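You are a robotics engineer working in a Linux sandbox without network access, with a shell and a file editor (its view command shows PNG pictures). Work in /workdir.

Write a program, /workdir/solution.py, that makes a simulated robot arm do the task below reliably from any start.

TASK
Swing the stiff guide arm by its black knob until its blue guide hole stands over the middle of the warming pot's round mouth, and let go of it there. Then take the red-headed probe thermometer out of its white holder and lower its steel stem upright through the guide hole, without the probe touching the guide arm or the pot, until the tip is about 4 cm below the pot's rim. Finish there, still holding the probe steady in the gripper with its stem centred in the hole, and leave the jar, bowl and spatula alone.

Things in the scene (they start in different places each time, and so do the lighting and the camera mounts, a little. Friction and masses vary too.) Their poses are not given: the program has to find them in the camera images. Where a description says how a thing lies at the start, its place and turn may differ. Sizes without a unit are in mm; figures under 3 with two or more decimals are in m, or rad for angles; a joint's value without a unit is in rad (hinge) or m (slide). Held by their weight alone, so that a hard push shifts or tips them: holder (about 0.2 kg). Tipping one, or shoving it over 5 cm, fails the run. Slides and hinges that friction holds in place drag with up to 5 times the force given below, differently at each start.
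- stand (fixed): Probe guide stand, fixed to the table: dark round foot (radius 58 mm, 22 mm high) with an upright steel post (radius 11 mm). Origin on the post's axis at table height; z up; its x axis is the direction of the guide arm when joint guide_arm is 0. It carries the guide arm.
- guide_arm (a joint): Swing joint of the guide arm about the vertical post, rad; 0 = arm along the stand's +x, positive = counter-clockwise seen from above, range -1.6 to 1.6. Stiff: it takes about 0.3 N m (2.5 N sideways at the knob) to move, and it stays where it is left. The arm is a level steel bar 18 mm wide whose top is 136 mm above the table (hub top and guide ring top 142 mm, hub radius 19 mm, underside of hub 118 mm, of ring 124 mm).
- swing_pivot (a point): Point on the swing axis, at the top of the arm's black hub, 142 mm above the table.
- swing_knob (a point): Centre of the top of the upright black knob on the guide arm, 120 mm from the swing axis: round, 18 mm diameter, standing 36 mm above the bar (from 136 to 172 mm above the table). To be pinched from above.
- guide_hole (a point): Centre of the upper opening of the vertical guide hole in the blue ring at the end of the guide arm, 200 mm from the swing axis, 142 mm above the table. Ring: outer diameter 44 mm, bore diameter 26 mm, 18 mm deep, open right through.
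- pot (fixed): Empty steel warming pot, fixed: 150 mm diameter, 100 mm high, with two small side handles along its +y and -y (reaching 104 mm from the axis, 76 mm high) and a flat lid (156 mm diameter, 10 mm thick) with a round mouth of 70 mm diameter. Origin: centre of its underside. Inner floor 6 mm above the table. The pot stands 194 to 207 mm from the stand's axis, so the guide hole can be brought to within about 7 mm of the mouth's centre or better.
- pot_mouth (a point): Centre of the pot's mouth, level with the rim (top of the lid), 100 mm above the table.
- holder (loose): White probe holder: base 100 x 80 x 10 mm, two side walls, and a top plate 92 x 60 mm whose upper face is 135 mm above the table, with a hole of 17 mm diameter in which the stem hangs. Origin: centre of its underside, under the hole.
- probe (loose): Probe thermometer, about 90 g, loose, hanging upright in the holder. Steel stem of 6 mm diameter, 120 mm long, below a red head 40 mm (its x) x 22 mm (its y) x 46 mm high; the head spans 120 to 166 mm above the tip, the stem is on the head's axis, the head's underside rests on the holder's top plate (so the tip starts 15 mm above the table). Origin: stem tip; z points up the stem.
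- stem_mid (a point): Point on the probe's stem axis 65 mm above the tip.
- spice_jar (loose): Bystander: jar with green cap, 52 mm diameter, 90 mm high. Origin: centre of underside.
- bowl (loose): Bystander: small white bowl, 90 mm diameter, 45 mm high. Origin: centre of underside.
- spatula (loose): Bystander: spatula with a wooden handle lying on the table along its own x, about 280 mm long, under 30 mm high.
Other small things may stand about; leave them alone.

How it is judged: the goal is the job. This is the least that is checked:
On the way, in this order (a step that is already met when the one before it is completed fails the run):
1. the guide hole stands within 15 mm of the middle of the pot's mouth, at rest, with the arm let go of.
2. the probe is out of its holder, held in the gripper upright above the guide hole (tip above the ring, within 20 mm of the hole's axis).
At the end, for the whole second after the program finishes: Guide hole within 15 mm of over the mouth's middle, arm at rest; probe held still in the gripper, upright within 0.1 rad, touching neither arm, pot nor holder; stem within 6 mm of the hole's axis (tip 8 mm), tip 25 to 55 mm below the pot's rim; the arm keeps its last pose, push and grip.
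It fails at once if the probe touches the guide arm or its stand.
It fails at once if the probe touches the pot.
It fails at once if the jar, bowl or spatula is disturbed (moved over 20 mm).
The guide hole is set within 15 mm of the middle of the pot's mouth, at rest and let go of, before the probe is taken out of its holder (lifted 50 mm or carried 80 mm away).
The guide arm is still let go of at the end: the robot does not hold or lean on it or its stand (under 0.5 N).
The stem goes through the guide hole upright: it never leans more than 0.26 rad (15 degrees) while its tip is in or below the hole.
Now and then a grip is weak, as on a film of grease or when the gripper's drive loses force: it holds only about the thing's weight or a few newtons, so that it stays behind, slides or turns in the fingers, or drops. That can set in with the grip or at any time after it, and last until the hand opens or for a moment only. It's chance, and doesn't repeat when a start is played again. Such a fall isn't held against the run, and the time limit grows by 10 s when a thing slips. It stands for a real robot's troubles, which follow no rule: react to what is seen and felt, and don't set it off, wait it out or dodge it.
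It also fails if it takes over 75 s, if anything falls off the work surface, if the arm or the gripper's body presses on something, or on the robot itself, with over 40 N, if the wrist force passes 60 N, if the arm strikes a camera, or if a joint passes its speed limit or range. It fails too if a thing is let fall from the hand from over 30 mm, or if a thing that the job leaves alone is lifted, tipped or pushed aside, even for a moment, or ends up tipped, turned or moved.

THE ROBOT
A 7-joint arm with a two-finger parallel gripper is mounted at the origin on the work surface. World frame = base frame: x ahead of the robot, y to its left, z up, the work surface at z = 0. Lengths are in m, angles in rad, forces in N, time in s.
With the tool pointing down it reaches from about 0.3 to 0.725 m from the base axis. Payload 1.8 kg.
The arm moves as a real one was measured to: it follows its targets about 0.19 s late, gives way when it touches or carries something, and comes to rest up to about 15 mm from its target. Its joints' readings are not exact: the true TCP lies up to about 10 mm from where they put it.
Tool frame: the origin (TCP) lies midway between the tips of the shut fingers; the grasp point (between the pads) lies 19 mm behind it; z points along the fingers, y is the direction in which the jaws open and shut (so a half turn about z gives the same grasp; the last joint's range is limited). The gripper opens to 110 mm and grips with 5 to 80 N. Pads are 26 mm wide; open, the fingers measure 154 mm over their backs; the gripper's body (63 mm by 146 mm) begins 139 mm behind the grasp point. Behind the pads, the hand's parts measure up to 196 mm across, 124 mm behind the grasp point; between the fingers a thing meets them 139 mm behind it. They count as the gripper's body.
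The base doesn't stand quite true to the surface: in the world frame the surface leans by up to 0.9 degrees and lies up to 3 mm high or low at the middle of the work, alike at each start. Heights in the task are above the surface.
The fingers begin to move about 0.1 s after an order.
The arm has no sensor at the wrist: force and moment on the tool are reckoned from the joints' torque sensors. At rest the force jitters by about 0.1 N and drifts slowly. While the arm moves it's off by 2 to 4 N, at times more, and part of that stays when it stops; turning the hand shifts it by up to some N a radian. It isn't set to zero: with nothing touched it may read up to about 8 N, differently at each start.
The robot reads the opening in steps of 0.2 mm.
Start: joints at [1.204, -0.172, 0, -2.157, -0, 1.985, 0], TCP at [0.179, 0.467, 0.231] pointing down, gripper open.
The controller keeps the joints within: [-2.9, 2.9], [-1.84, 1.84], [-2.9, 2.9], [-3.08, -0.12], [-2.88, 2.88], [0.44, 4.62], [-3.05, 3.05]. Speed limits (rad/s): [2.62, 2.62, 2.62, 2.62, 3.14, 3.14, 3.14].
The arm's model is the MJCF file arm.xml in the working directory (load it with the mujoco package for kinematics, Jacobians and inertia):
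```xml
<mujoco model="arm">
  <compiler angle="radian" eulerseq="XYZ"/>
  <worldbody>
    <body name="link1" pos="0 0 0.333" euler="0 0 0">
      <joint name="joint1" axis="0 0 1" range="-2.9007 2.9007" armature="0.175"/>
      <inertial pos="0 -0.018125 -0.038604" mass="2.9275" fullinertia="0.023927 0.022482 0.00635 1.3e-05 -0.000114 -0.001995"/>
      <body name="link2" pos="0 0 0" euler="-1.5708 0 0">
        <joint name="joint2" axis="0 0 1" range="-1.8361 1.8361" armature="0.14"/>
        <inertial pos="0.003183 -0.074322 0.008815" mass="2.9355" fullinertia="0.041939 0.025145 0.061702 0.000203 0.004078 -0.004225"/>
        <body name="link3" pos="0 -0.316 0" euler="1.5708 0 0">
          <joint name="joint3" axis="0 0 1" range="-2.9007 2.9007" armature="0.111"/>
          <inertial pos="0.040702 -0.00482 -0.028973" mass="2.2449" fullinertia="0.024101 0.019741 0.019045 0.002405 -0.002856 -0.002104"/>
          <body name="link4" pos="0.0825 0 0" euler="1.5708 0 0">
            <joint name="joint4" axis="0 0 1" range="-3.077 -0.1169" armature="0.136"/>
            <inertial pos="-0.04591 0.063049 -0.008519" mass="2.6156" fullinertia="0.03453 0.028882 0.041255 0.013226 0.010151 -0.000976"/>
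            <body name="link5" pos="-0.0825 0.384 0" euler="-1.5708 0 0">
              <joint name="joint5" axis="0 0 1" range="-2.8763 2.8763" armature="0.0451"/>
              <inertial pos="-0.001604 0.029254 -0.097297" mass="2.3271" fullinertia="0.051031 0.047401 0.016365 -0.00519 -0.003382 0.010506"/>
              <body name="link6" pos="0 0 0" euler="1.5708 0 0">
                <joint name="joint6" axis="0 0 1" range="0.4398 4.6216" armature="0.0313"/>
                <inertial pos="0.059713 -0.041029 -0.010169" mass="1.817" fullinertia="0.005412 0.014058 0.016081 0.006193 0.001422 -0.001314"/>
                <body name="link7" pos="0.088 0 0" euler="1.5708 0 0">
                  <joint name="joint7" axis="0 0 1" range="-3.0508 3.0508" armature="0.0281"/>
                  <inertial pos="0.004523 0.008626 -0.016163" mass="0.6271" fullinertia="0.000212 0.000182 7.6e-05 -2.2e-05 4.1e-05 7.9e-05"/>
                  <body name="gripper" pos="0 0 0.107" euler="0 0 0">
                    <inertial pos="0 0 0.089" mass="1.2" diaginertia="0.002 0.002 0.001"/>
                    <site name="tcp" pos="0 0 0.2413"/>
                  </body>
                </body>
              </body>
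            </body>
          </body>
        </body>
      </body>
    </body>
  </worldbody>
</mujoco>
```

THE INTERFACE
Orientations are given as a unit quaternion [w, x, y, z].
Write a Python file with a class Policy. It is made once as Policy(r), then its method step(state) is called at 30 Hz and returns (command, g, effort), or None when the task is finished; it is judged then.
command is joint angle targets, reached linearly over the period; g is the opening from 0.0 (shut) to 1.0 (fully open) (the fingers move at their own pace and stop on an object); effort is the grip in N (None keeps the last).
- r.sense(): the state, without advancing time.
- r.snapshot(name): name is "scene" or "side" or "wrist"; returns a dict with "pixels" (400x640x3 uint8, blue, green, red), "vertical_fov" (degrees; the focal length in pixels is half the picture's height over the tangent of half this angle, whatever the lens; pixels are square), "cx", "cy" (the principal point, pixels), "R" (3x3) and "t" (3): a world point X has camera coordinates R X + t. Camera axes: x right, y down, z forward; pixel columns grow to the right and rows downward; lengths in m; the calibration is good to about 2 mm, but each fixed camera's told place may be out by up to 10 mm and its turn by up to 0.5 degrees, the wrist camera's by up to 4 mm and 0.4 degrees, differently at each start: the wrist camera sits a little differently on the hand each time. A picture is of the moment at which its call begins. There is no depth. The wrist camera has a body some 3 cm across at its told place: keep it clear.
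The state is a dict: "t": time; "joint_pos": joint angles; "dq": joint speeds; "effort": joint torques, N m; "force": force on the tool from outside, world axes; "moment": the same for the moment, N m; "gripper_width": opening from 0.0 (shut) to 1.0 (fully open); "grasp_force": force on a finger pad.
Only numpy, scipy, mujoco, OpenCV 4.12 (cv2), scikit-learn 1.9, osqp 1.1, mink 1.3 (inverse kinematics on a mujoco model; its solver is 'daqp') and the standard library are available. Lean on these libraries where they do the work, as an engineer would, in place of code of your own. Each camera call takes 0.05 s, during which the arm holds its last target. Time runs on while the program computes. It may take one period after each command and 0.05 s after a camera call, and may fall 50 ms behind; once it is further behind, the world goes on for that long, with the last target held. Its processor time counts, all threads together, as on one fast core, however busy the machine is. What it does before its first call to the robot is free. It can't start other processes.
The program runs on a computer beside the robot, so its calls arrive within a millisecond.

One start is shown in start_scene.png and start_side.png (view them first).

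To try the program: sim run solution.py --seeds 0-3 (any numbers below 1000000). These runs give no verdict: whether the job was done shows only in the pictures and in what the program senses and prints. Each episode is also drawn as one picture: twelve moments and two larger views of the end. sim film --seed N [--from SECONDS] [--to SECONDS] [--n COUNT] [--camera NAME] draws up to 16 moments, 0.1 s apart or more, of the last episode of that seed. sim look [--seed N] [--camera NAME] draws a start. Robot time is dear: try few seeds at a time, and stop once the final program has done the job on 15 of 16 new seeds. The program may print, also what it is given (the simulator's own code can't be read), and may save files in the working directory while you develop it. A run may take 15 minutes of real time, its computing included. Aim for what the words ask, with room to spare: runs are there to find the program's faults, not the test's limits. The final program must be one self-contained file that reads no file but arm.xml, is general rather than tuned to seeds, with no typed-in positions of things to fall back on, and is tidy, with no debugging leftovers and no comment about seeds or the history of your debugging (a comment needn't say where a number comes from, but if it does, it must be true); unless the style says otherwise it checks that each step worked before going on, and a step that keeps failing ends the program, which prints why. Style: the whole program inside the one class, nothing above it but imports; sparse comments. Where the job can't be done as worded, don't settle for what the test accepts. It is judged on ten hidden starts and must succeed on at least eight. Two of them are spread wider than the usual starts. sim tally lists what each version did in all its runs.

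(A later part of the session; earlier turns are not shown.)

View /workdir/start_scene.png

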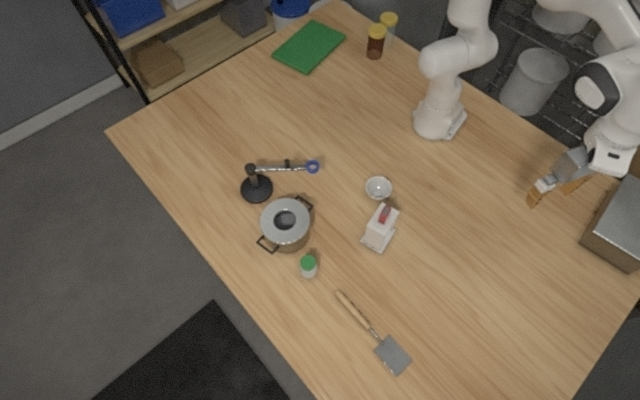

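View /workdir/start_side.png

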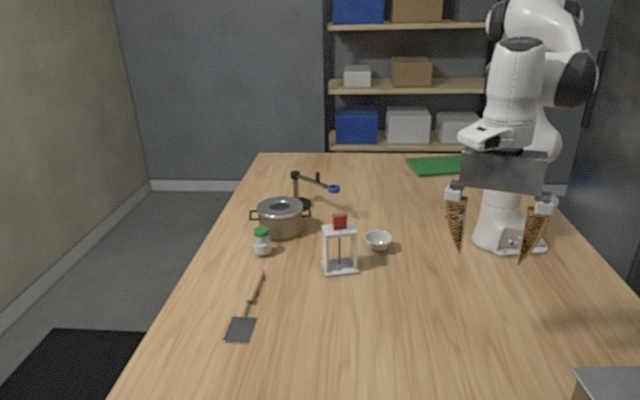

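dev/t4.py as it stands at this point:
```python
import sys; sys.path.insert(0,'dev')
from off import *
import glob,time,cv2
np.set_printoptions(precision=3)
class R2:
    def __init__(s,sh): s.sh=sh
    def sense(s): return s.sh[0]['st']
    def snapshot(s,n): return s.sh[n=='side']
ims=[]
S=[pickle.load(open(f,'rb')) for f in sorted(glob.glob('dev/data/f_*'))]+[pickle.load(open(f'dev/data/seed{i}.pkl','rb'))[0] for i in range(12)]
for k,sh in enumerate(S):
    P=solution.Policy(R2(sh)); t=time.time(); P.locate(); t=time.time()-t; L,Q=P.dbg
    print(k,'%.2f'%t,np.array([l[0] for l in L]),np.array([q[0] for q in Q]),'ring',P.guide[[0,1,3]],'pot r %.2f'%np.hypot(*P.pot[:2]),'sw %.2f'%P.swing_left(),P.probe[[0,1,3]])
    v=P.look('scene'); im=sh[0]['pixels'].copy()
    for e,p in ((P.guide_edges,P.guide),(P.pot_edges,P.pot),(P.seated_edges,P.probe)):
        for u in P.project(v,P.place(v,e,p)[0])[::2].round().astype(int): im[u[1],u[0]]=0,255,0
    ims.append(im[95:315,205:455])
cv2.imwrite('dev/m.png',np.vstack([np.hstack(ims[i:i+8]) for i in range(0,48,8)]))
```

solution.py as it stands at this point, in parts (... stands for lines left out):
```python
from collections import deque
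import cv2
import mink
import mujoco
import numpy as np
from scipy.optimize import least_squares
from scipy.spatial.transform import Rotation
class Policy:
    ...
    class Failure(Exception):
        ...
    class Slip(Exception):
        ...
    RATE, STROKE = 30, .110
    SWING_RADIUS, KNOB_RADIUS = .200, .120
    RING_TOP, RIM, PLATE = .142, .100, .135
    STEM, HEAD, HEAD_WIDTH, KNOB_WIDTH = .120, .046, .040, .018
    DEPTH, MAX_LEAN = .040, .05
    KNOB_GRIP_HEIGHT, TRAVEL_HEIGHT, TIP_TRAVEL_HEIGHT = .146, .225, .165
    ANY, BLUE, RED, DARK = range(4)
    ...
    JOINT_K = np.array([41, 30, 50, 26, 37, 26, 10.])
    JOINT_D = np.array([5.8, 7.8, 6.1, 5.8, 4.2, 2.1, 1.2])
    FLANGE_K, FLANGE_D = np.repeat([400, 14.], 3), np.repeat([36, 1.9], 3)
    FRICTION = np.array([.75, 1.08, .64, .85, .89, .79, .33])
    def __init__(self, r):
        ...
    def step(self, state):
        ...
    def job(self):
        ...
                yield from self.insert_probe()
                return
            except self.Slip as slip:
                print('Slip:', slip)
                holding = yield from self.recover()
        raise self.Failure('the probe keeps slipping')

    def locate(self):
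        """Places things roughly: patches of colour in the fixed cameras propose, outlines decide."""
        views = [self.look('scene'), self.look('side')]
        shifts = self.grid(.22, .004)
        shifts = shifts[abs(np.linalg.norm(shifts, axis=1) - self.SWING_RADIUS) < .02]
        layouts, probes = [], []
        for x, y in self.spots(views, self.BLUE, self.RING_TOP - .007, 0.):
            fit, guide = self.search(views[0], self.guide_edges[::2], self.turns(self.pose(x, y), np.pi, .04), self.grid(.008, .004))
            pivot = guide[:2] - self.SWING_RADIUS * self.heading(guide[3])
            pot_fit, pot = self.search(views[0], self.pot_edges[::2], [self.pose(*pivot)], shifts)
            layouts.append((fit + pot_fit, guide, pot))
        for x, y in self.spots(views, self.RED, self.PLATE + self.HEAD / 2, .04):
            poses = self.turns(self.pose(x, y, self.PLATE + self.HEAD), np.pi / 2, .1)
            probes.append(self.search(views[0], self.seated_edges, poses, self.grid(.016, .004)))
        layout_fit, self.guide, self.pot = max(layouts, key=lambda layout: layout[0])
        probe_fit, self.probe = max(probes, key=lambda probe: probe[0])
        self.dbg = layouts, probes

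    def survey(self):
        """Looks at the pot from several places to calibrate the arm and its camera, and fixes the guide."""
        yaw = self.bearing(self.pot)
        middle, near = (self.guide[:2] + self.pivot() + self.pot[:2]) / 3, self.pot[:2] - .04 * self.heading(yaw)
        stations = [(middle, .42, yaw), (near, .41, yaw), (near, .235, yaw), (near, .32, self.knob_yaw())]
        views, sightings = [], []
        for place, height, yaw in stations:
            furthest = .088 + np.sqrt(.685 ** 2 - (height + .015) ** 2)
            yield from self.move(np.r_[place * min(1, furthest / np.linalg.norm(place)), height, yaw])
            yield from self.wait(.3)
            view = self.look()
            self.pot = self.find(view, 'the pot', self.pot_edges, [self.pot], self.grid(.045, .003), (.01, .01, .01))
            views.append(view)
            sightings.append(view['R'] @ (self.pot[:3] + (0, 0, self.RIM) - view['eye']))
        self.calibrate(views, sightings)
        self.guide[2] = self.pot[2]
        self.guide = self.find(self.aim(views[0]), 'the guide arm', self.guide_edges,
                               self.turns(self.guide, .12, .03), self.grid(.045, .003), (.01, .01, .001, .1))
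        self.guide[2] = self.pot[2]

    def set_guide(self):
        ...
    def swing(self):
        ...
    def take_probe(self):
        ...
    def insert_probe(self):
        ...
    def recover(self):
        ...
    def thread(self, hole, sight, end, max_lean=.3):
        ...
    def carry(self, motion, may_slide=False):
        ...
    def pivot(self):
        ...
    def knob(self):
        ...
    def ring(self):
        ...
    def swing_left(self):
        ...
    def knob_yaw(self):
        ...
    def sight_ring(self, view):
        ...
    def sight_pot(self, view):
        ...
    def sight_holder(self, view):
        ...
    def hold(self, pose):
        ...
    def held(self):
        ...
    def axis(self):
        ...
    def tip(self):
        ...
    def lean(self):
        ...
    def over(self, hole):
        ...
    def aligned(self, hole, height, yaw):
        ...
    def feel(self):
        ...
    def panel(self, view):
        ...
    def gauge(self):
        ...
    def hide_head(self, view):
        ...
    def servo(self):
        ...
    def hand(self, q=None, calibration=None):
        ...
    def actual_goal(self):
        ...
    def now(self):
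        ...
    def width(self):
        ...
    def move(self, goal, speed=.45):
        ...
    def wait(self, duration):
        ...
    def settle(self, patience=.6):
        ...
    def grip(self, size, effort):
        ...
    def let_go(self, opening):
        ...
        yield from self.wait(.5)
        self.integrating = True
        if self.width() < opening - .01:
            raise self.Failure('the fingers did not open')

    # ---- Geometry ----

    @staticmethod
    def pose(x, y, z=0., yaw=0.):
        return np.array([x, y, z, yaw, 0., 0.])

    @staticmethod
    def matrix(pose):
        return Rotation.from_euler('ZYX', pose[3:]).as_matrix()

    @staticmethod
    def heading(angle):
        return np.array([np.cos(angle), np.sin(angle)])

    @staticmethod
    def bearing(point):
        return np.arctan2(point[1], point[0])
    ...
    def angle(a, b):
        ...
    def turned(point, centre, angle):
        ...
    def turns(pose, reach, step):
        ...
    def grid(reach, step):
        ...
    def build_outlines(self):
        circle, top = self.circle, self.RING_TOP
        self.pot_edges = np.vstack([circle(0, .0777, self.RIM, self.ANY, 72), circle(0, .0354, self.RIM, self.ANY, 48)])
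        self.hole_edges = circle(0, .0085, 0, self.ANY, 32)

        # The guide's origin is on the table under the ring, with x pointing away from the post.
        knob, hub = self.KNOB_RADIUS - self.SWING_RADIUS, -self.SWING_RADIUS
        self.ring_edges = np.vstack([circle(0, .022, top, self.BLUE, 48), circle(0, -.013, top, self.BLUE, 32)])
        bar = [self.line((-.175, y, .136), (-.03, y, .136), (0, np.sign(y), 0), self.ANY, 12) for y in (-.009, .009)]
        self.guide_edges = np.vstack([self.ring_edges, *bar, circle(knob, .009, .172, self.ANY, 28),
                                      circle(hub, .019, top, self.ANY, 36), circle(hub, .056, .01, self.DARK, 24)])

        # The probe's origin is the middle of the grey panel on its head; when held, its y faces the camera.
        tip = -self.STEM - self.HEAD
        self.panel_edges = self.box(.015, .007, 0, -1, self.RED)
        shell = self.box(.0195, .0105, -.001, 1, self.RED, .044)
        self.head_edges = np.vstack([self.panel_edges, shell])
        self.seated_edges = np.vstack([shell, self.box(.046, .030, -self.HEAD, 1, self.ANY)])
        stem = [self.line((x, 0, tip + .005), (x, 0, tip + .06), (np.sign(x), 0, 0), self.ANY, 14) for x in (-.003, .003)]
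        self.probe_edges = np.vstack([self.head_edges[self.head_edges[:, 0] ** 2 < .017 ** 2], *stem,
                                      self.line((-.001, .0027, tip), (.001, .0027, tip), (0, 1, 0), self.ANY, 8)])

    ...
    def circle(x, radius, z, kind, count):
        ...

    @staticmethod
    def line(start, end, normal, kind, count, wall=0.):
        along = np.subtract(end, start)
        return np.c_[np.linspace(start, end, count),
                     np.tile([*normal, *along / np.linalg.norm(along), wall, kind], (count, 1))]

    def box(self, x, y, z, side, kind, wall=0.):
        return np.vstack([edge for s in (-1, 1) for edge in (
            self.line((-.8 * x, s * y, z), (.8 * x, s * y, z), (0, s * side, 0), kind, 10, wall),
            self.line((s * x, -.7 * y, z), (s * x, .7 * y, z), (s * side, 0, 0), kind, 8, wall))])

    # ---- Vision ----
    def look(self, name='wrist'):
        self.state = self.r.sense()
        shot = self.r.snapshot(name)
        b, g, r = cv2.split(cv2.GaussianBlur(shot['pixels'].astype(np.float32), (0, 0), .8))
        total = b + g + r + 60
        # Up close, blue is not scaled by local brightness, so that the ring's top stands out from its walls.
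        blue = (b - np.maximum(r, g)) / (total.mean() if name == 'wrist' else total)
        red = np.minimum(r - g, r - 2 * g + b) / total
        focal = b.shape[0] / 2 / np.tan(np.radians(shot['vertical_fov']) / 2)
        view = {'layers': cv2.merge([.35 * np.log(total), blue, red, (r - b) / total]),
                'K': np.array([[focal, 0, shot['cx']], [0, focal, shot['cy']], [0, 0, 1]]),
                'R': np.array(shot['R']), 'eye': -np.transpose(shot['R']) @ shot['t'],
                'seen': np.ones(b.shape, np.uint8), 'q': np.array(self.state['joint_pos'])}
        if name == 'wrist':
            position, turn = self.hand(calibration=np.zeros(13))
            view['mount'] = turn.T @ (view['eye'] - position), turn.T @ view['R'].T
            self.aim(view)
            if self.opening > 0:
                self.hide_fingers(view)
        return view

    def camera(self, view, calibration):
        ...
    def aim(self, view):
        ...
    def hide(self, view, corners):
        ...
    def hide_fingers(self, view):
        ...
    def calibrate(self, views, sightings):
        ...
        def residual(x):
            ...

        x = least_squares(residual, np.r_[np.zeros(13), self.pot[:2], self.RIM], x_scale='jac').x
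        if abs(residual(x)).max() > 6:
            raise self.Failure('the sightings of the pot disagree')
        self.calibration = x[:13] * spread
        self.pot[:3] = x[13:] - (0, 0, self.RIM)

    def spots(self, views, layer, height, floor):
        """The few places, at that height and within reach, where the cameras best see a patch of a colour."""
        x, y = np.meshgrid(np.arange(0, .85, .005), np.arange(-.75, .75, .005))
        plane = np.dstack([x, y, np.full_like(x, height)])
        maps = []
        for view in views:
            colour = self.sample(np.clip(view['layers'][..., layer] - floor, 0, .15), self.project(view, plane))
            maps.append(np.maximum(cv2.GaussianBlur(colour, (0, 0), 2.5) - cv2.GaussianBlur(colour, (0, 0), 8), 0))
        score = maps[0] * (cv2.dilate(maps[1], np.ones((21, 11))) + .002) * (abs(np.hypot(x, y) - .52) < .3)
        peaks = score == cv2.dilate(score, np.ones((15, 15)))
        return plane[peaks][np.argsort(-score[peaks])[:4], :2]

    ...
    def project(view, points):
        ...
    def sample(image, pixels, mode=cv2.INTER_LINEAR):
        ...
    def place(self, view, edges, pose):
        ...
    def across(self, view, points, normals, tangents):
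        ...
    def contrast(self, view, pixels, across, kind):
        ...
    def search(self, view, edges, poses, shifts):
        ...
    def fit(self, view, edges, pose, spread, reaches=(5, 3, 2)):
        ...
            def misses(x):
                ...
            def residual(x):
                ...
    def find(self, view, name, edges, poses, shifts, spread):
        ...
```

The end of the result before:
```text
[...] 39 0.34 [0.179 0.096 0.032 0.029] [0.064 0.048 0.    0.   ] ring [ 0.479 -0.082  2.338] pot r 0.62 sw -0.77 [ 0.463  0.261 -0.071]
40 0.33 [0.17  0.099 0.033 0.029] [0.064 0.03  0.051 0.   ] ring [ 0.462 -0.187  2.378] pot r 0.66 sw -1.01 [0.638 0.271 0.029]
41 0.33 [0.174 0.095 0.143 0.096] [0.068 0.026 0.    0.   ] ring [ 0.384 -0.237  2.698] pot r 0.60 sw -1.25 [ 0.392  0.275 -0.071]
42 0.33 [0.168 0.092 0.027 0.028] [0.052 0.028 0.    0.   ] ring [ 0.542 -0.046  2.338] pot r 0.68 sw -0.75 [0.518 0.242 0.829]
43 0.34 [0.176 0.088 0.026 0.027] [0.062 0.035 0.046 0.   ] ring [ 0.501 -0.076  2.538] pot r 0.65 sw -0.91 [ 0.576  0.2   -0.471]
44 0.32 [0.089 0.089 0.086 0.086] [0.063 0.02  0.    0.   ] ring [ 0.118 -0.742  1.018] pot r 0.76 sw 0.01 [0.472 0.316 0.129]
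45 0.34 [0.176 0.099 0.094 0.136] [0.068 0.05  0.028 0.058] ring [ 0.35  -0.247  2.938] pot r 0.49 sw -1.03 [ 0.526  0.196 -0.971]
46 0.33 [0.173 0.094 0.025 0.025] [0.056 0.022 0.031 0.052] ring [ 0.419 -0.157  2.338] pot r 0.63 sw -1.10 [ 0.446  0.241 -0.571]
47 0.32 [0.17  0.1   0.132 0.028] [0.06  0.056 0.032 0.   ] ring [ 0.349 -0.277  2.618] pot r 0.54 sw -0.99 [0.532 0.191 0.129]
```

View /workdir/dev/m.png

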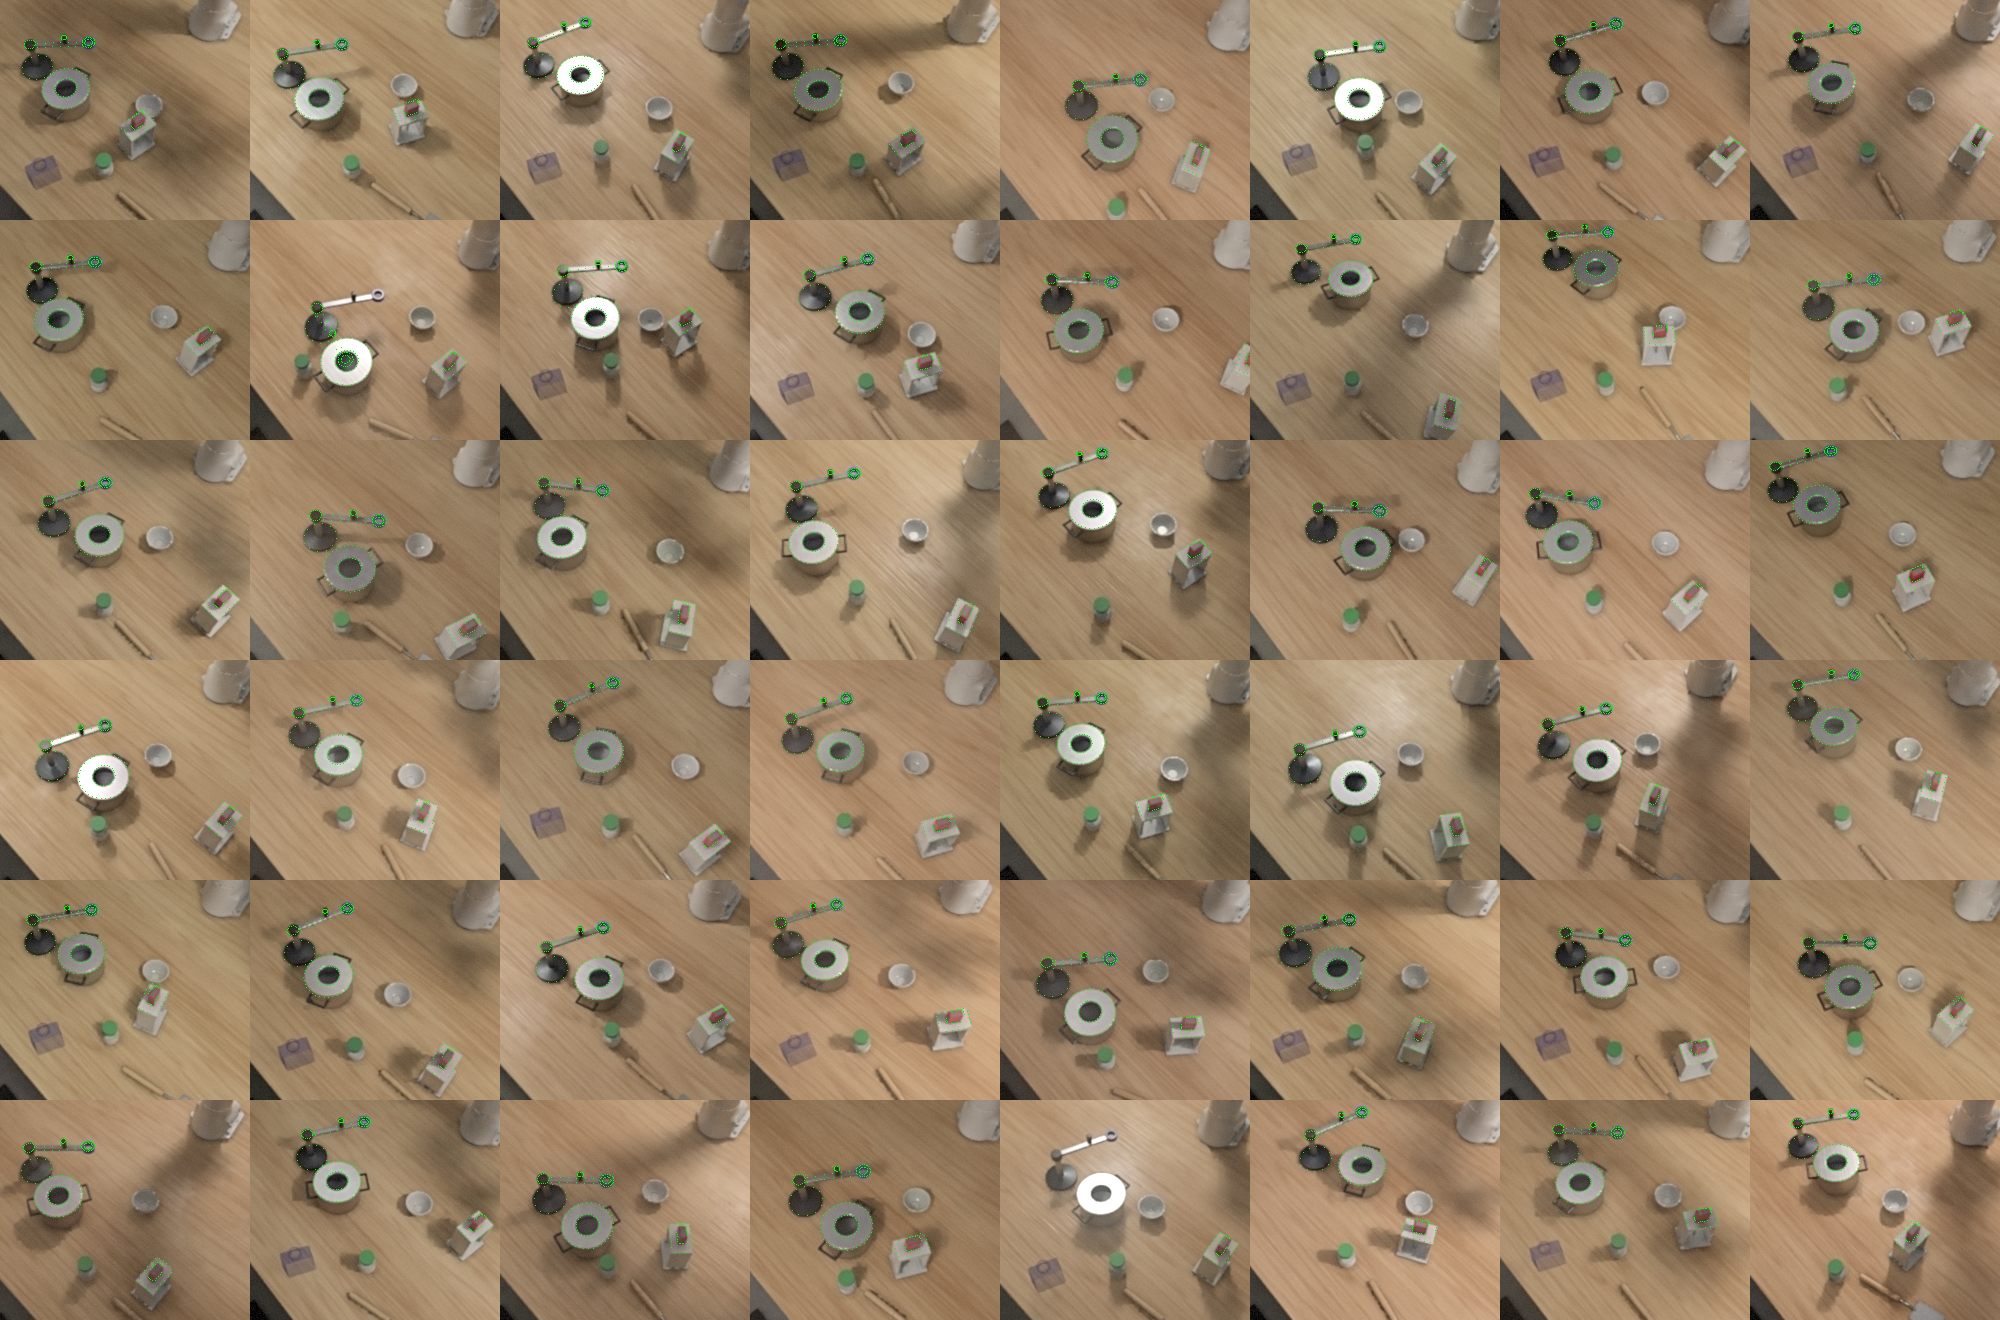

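```bash
cd /workdir; python - <<'E'
s=open('solution.py').read()
def between(a,b,new):
    global s
    i=s.index(a); j=s.index(b,i); s=s[:i]+new+s[j:]
def rep(a,b):
    global s
    assert s.count(a)==1,(a,s.count(a)); s=s.replace(a,b)
between('    def locate(self):','    def survey','''    def locate(self):
        """Places things roughly with the fixed cameras: pot and guide by shape, the probe by colour."""
        scene, side = self.look('scene'), self.look('side')
        centre = self.pose(.5, 0)
        area = self.grid(.6, .005)
        area = area[self.in_reach(centre[:2] + area[:, :2])]
        pot_contrast, self.pot = self.search(scene, self.pot_edges[::3], [centre], area)

        shifts = self.grid(.215, .005)
        shifts = shifts[abs(np.linalg.norm(shifts, axis=1) - self.SWING_RADIUS) < .013]
        poses = [self.pose(*self.pot[:2] + self.SWING_RADIUS * self.heading(yaw), 0, yaw)
                 for yaw in np.arange(-np.pi, np.pi, .05)]
        guide_contrast, self.guide = self.search(scene, self.far_guide_edges, poses, shifts)

        redness, self.probe = self.red_spot(scene, side)
        self.dbg = pot_contrast, guide_contrast, redness

''')
between('    def spots(self','    @staticmethod\n    def project','''    def red_spot(self, *views):
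        """Where, at the height of the probe's head, both cameras best see a small red patch."""
        x, y = np.meshgrid(np.arange(.1, .8, .005), np.arange(-.6, .6, .005))
        plane = np.dstack([x, y, np.full_like(x, self.PLATE + self.HEAD / 2)])
        maps = []
        for view in views:
            red = self.sample(np.clip(view['layers'][..., self.RED] - .03, 0, .15), self.project(view, plane))
            maps.append(np.maximum(cv2.GaussianBlur(red, (0, 0), 2.5) - cv2.GaussianBlur(red, (0, 0), 8), 0))
        score = np.sqrt(maps[0] * cv2.dilate(maps[1], np.ones((21, 11)))) * self.in_reach(plane[..., :2])
        self.sc = np.sort(score[score == cv2.dilate(score, np.ones((25, 25)))])[::-1][:3]
        return score.max(), self.pose(*plane.reshape(-1, 3)[score.argmax(), :2])

''')
rep('''    @staticmethod
    def turns(''','''    @staticmethod
    def in_reach(points):
        return (abs(np.linalg.norm(points, axis=-1) - .52) < .27) & (points[..., 0] > .1)

    @staticmethod
    def turns(''')
between("        shell = self.box","        stem = [","        self.head_edges = np.vstack([self.panel_edges, self.box(.0195, .0105, -.001, 1, .044)])\n")
rep("self.box(.015, .007, 0, -1, self.RED)","self.box(.015, .007, 0, -1, 0)")
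rep("def box(self, x, y, z, side, kind, wall=0.):","def box(self, x, y, z, side, wall):"); rep("kind, 10, wall","self.RED, 10, wall"); rep("kind, 8, wall","self.RED, 8, wall")
between("        self.guide_edges = np.vstack","\n        # The probe's origin",'''        frame = np.vstack([*bar, circle(knob, .009, .172, self.ANY, 28), circle(hub, .019, top, self.ANY, 36),
                           circle(hub, .056, .01, self.DARK, 36)])
        self.guide_edges = np.vstack([self.ring_edges, frame])
        self.far_guide_edges = np.vstack([circle(0, .022, top - .005, self.ANY, 16), *bar, frame[24::3]])
''')
between("        # Up close, blue","        red = np.min","        blue = (b - np.maximum(r, g)) / total.mean()  # not shaded locally, so the ring's top stands out from its walls\n")
open('solution.py','w').write(s)
t=open('dev/t4.py').read()
t=t.replace("; L,Q=P.dbg","").replace("np.array([l[0] for l in L]),np.array([q[0] for q in Q])","np.array(P.dbg),P.sc").replace("(P.seated_edges,P.probe)","(P.head_edges,P.probe+[0,0,.181,0,0,0])")
open('dev/t4.py','w').write(t)
E
python dev/t4.py
```

View /workdir/dev/m.png

```text
0 1.01 [0.1   0.087 0.066] [0.066 0.    0.   ] ring [ 0.431 -0.211  2.408] pot r 0.62 sw -0.97 [0.565 0.125 0.   ]
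1 0.97 [0.1   0.089 0.031] [0.031 0.    0.   ] ring [ 0.473 -0.19   2.558] pot r 0.66 sw -1.04 [0.51  0.145 0.   ]
2 0.94 [0.1   0.091 0.051] [0.051 0.    0.   ] ring [ 0.42  -0.319  2.908] pot r 0.59 sw -1.06 [0.54 0.24 0.  ]
3 0.96 [0.093 0.093 0.06 ] [0.06 0.   0.  ] ring [ 0.454 -0.217  2.508] pot r 0.63 sw -0.96 [0.565 0.195 0.   ]
4 0.94 [0.093 0.088 0.057] [0.057 0.001 0.   ] ring [ 0.443 -0.03   2.558] pot r 0.64 sw -1.14 [0.52  0.285 0.   ]
5 0.90 [0.1   0.098 0.041] [0.041 0.    0.   ] ring [ 0.413 -0.105  2.558] pot r 0.58 sw -0.99 [0.58  0.295 0.   ]
6 0.95 [0.093 0.096 0.047] [0.047 0.001 0.   ] ring [ 0.376 -0.22   2.808] pot r 0.61 sw -1.42 [0.455 0.34  0.   ]
7 0.97 [0.092 0.095 0.052] [0.052 0.001 0.   ] ring [ 0.418 -0.233  2.608] pot r 0.62 sw -1.14 [0.46  0.325 0.   ]
8 0.93 [0.098 0.094 0.072] [0.072 0.    0.   ] ring [ 0.448 -0.23   2.558] pot r 0.69 sw -1.27 [0.415 0.215 0.   ]
9 0.93 [0.1   0.085 0.037] [0.037 0.    0.   ] ring [ 0.483 -0.033  2.608] pot r 0.70 sw -1.25 [0.495 0.275 0.   ]
10 0.96 [0.1   0.085 0.06 ] [0.06 0.   0.  ] ring [ 0.414 -0.152  2.508] pot r 0.60 sw -1.04 [0.415 0.145 0.   ]
11 0.96 [0.099 0.087 0.063] [0.063 0.    0.   ] ring [ 0.403 -0.151  2.708] pot r 0.55 sw -0.93 [0.555 0.23  0.   ]
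12 0.97 [0.098 0.093 0.074] [0.074 0.001 0.   ] ring [ 0.506 -0.131  2.408] pot r 0.69 sw -1.02 [0.395 0.345 0.   ]
13 0.94 [0.098 0.094 0.051] [0.051 0.    0.   ] ring [ 0.333 -0.277  2.658] pot r 0.48 sw -0.77 [0.585 0.375 0.   ]
14 0.94 [0.085 0.092 0.076] [0.076 0.    0.   ] ring [ 0.33  -0.264  2.458] pot r 0.50 sw -0.73 [0.51 0.15 0.  ]
15 0.94 [0.1   0.087 0.068] [0.068 0.    0.   ] ring [ 0.425 -0.094  2.458] pot r 0.60 sw -0.96 [0.385 0.195 0.   ]
16 0.95 [0.1   0.088 0.054] [0.054 0.    0.   ] ring [ 0.42  -0.16   2.758] pot r 0.56 sw -0.96 [0.5  0.37 0.  ]
17 0.90 [0.088 0.083 0.035] [0.035 0.    0.   ] ring [ 0.475 -0.022  2.308] pot r 0.64 sw -0.89 [0.555 0.38  0.   ]
18 0.92 [0.1   0.088 0.051] [0.051 0.    0.   ] ring [ 0.465 -0.177  2.308] pot r 0.68 sw -1.08 [0.585 0.305 0.   ]
19 0.87 [0.1   0.087 0.059] [0.059 0.    0.   ] ring [ 0.425 -0.255  2.758] pot r 0.70 sw -1.55 [0.54  0.335 0.   ]
20 0.92 [0.1   0.093 0.06 ] [0.06 0.   0.  ] ring [ 0.358 -0.289  2.858] pot r 0.55 sw -1.18 [0.45  0.195 0.   ]
21 0.96 [0.096 0.091 0.069] [0.069 0.    0.   ] ring [ 0.451 -0.051  2.408] pot r 0.56 sw -0.63 [0.38  0.305 0.   ]
22 0.90 [0.098 0.092 0.064] [0.064 0.    0.   ] ring [ 0.516 -0.144  2.208] pot r 0.67 sw -0.77 [0.535 0.275 0.   ]
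23 0.94 [0.095 0.094 0.083] [0.083 0.    0.   ] ring [ 0.363 -0.321  2.708] pot r 0.58 sw -1.11 [0.55 0.21 0.  ]
24 0.96 [0.1   0.09  0.031] [0.031 0.001 0.   ] ring [ 0.505 -0.11   2.758] pot r 0.62 sw -0.83 [0.505 0.355 0.   ]
25 0.94 [0.1   0.09  0.047] [0.047 0.001 0.   ] ring [ 0.413 -0.217  2.658] pot r 0.60 sw -1.06 [0.565 0.225 0.   ]
26 0.91 [0.091 0.087 0.059] [0.059 0.    0.   ] ring [ 0.388 -0.229  2.958] pot r 0.59 sw -1.39 [0.565 0.36  0.   ]
27 0.95 [0.097 0.086 0.058] [0.058 0.    0.   ] ring [ 0.401 -0.225  2.808] pot r 0.56 sw -1.03 [0.545 0.3   0.   ]
28 0.95 [0.1   0.09  0.054] [0.054 0.    0.   ] ring [ 0.444 -0.202  2.508] pot r 0.61 sw -0.91 [0.605 0.2   0.   ]
29 0.95 [0.1   0.086 0.032] [0.032 0.    0.   ] ring [ 0.505 -0.1    2.758] pot r 0.63 sw -0.87 [0.545 0.33  0.   ]
30 0.90 [0.1   0.091 0.047] [0.047 0.001 0.   ] ring [ 0.428 -0.123  2.608] pot r 0.58 sw -0.91 [0.585 0.2   0.   ]
31 0.93 [0.09  0.092 0.054] [0.054 0.    0.   ] ring [ 0.333 -0.268  2.608] pot r 0.54 sw -1.06 [0.47  0.215 0.   ]
32 0.92 [0.095 0.091 0.061] [0.061 0.    0.   ] ring [ 0.453 -0.233  2.608] pot r 0.60 sw -0.81 [0.555 0.15  0.   ]
33 0.93 [0.1   0.096 0.055] [0.055 0.    0.   ] ring [ 0.418 -0.254  2.858] pot r 0.64 sw -1.36 [0.595 0.325 0.   ]
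34 0.95 [0.098 0.087 0.064] [0.064 0.    0.   ] ring [ 0.425 -0.145  2.758] pot r 0.56 sw -0.91 [0.445 0.325 0.   ]
35 0.95 [0.1   0.085 0.066] [0.066 0.001 0.   ] ring [ 0.413 -0.246  2.708] pot r 0.60 sw -1.06 [0.505 0.3   0.   ]
36 0.96 [0.1   0.087 0.055] [0.055 0.001 0.   ] ring [ 0.514 -0.057  2.508] pot r 0.68 sw -0.94 [0.51 0.27 0.  ]
37 0.95 [0.095 0.094 0.056] [0.056 0.    0.   ] ring [ 0.448 -0.168  2.608] pot r 0.59 sw -0.86 [0.595 0.255 0.   ]
38 0.98 [0.1   0.092 0.057] [0.057 0.    0.   ] ring [ 0.451 -0.074  2.208] pot r 0.58 sw -0.69 [0.575 0.33  0.   ]
39 0.98 [0.097 0.093 0.062] [0.062 0.    0.   ] ring [ 0.473 -0.084  2.358] pot r 0.62 sw -0.81 [0.475 0.265 0.   ]
40 0.92 [0.099 0.093 0.042] [0.042 0.001 0.   ] ring [ 0.463 -0.184  2.358] pot r 0.66 sw -1.00 [0.645 0.275 0.   ]
41 0.94 [0.1   0.088 0.06 ] [0.06 0.   0.  ] ring [ 0.383 -0.241  2.708] pot r 0.61 sw -1.27 [0.4   0.275 0.   ]
42 0.96 [0.099 0.082 0.042] [0.042 0.001 0.   ] ring [ 0.543 -0.049  2.358] pot r 0.68 sw -0.76 [0.53 0.25 0.  ]
43 0.94 [0.096 0.09  0.069] [0.069 0.001 0.   ] ring [ 0.503 -0.08   2.558] pot r 0.65 sw -0.89 [0.58 0.2  0.  ]
44 0.94 [0.1   0.086 0.034] [0.034 0.    0.   ] ring [ 0.385 -0.2    2.758] pot r 0.56 sw -1.11 [0.48 0.32 0.  ]
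45 0.91 [0.099 0.095 0.055] [0.055 0.001 0.   ] ring [ 0.348 -0.254  2.958] pot r 0.49 sw -1.05 [0.53 0.2  0.  ]
46 0.93 [0.1   0.088 0.043] [0.043 0.    0.   ] ring [ 0.418 -0.159  2.358] pot r 0.63 sw -1.09 [0.45  0.245 0.   ]
47 0.94 [0.099 0.091 0.034] [0.034 0.002 0.   ] ring [ 0.343 -0.278  2.608] pot r 0.54 sw -1.01 [0.54  0.195 0.   ]
```

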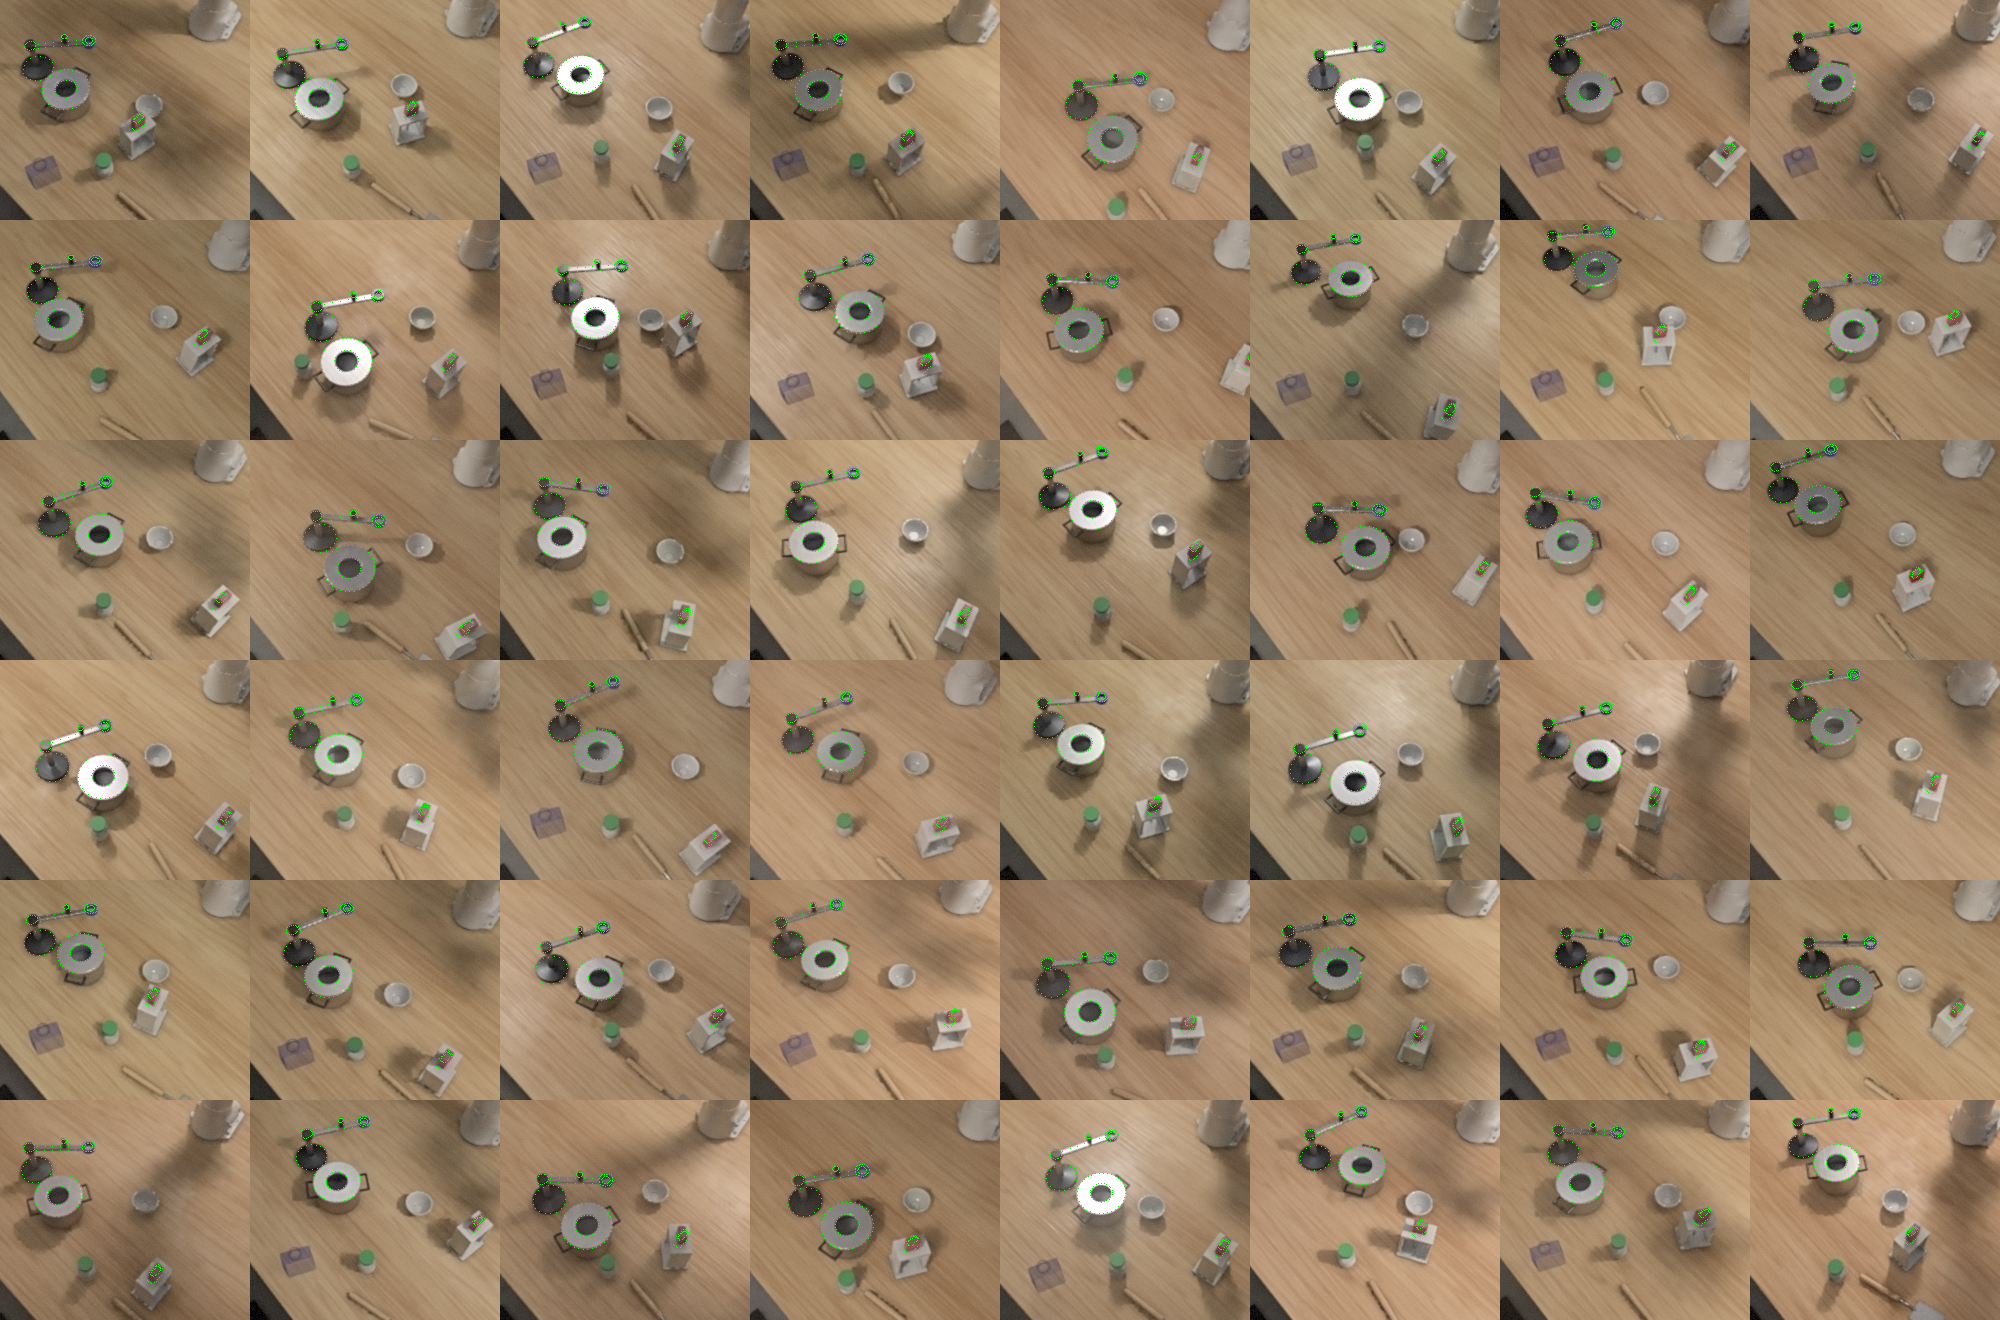

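```bash
cd /workdir; cat > dev/t5.py <<'E'
exec(open('dev/t4.py').read().split('for k,sh')[0])
out=[]
for sh in S:
    P=solution.Policy(R2(sh)); P.locate(); v=P.look('scene'); c=P.pose(.5,0); a=P.grid(.6,.005); a=a[P.in_reach(c[:2]+a[:,:2])]; n=len(a)
    a=a[np.linalg.norm(c[:2]+a[:,:2]-P.pot[:2],axis=1)>.025]; s2,p2=P.search(v,P.pot_edges[::3],[c],a)
    sf=P.grid(.215,.005); sf=sf[abs(np.linalg.norm(sf,axis=1)-.2)<.013]; best=0
    for y in np.arange(-np.pi,np.pi,.05):
        p=P.pose(*P.pot[:2]+.2*P.heading(y),0,y); ok=(np.linalg.norm(p[:2]+sf[:,:2]-P.guide[:2],axis=1)>.03)|(abs(y-P.guide[3])>.15)
        best=max(best,P.search(v,P.far_guide_edges,[p],sf[ok])[0])
    out.append([P.dbg[0],s2,P.dbg[1],best])
o=np.array(out); print(n,o.min(0),o.max(0),(o[:,0]-o[:,1]).min(),(o[:,2]-o[:,3]).min())
E
python dev/t5.py
```

```text
27246 [0.085 0.053 0.082 0.06 ] [0.1   0.071 0.098 0.08 ] 0.016553923 0.0084275305
```

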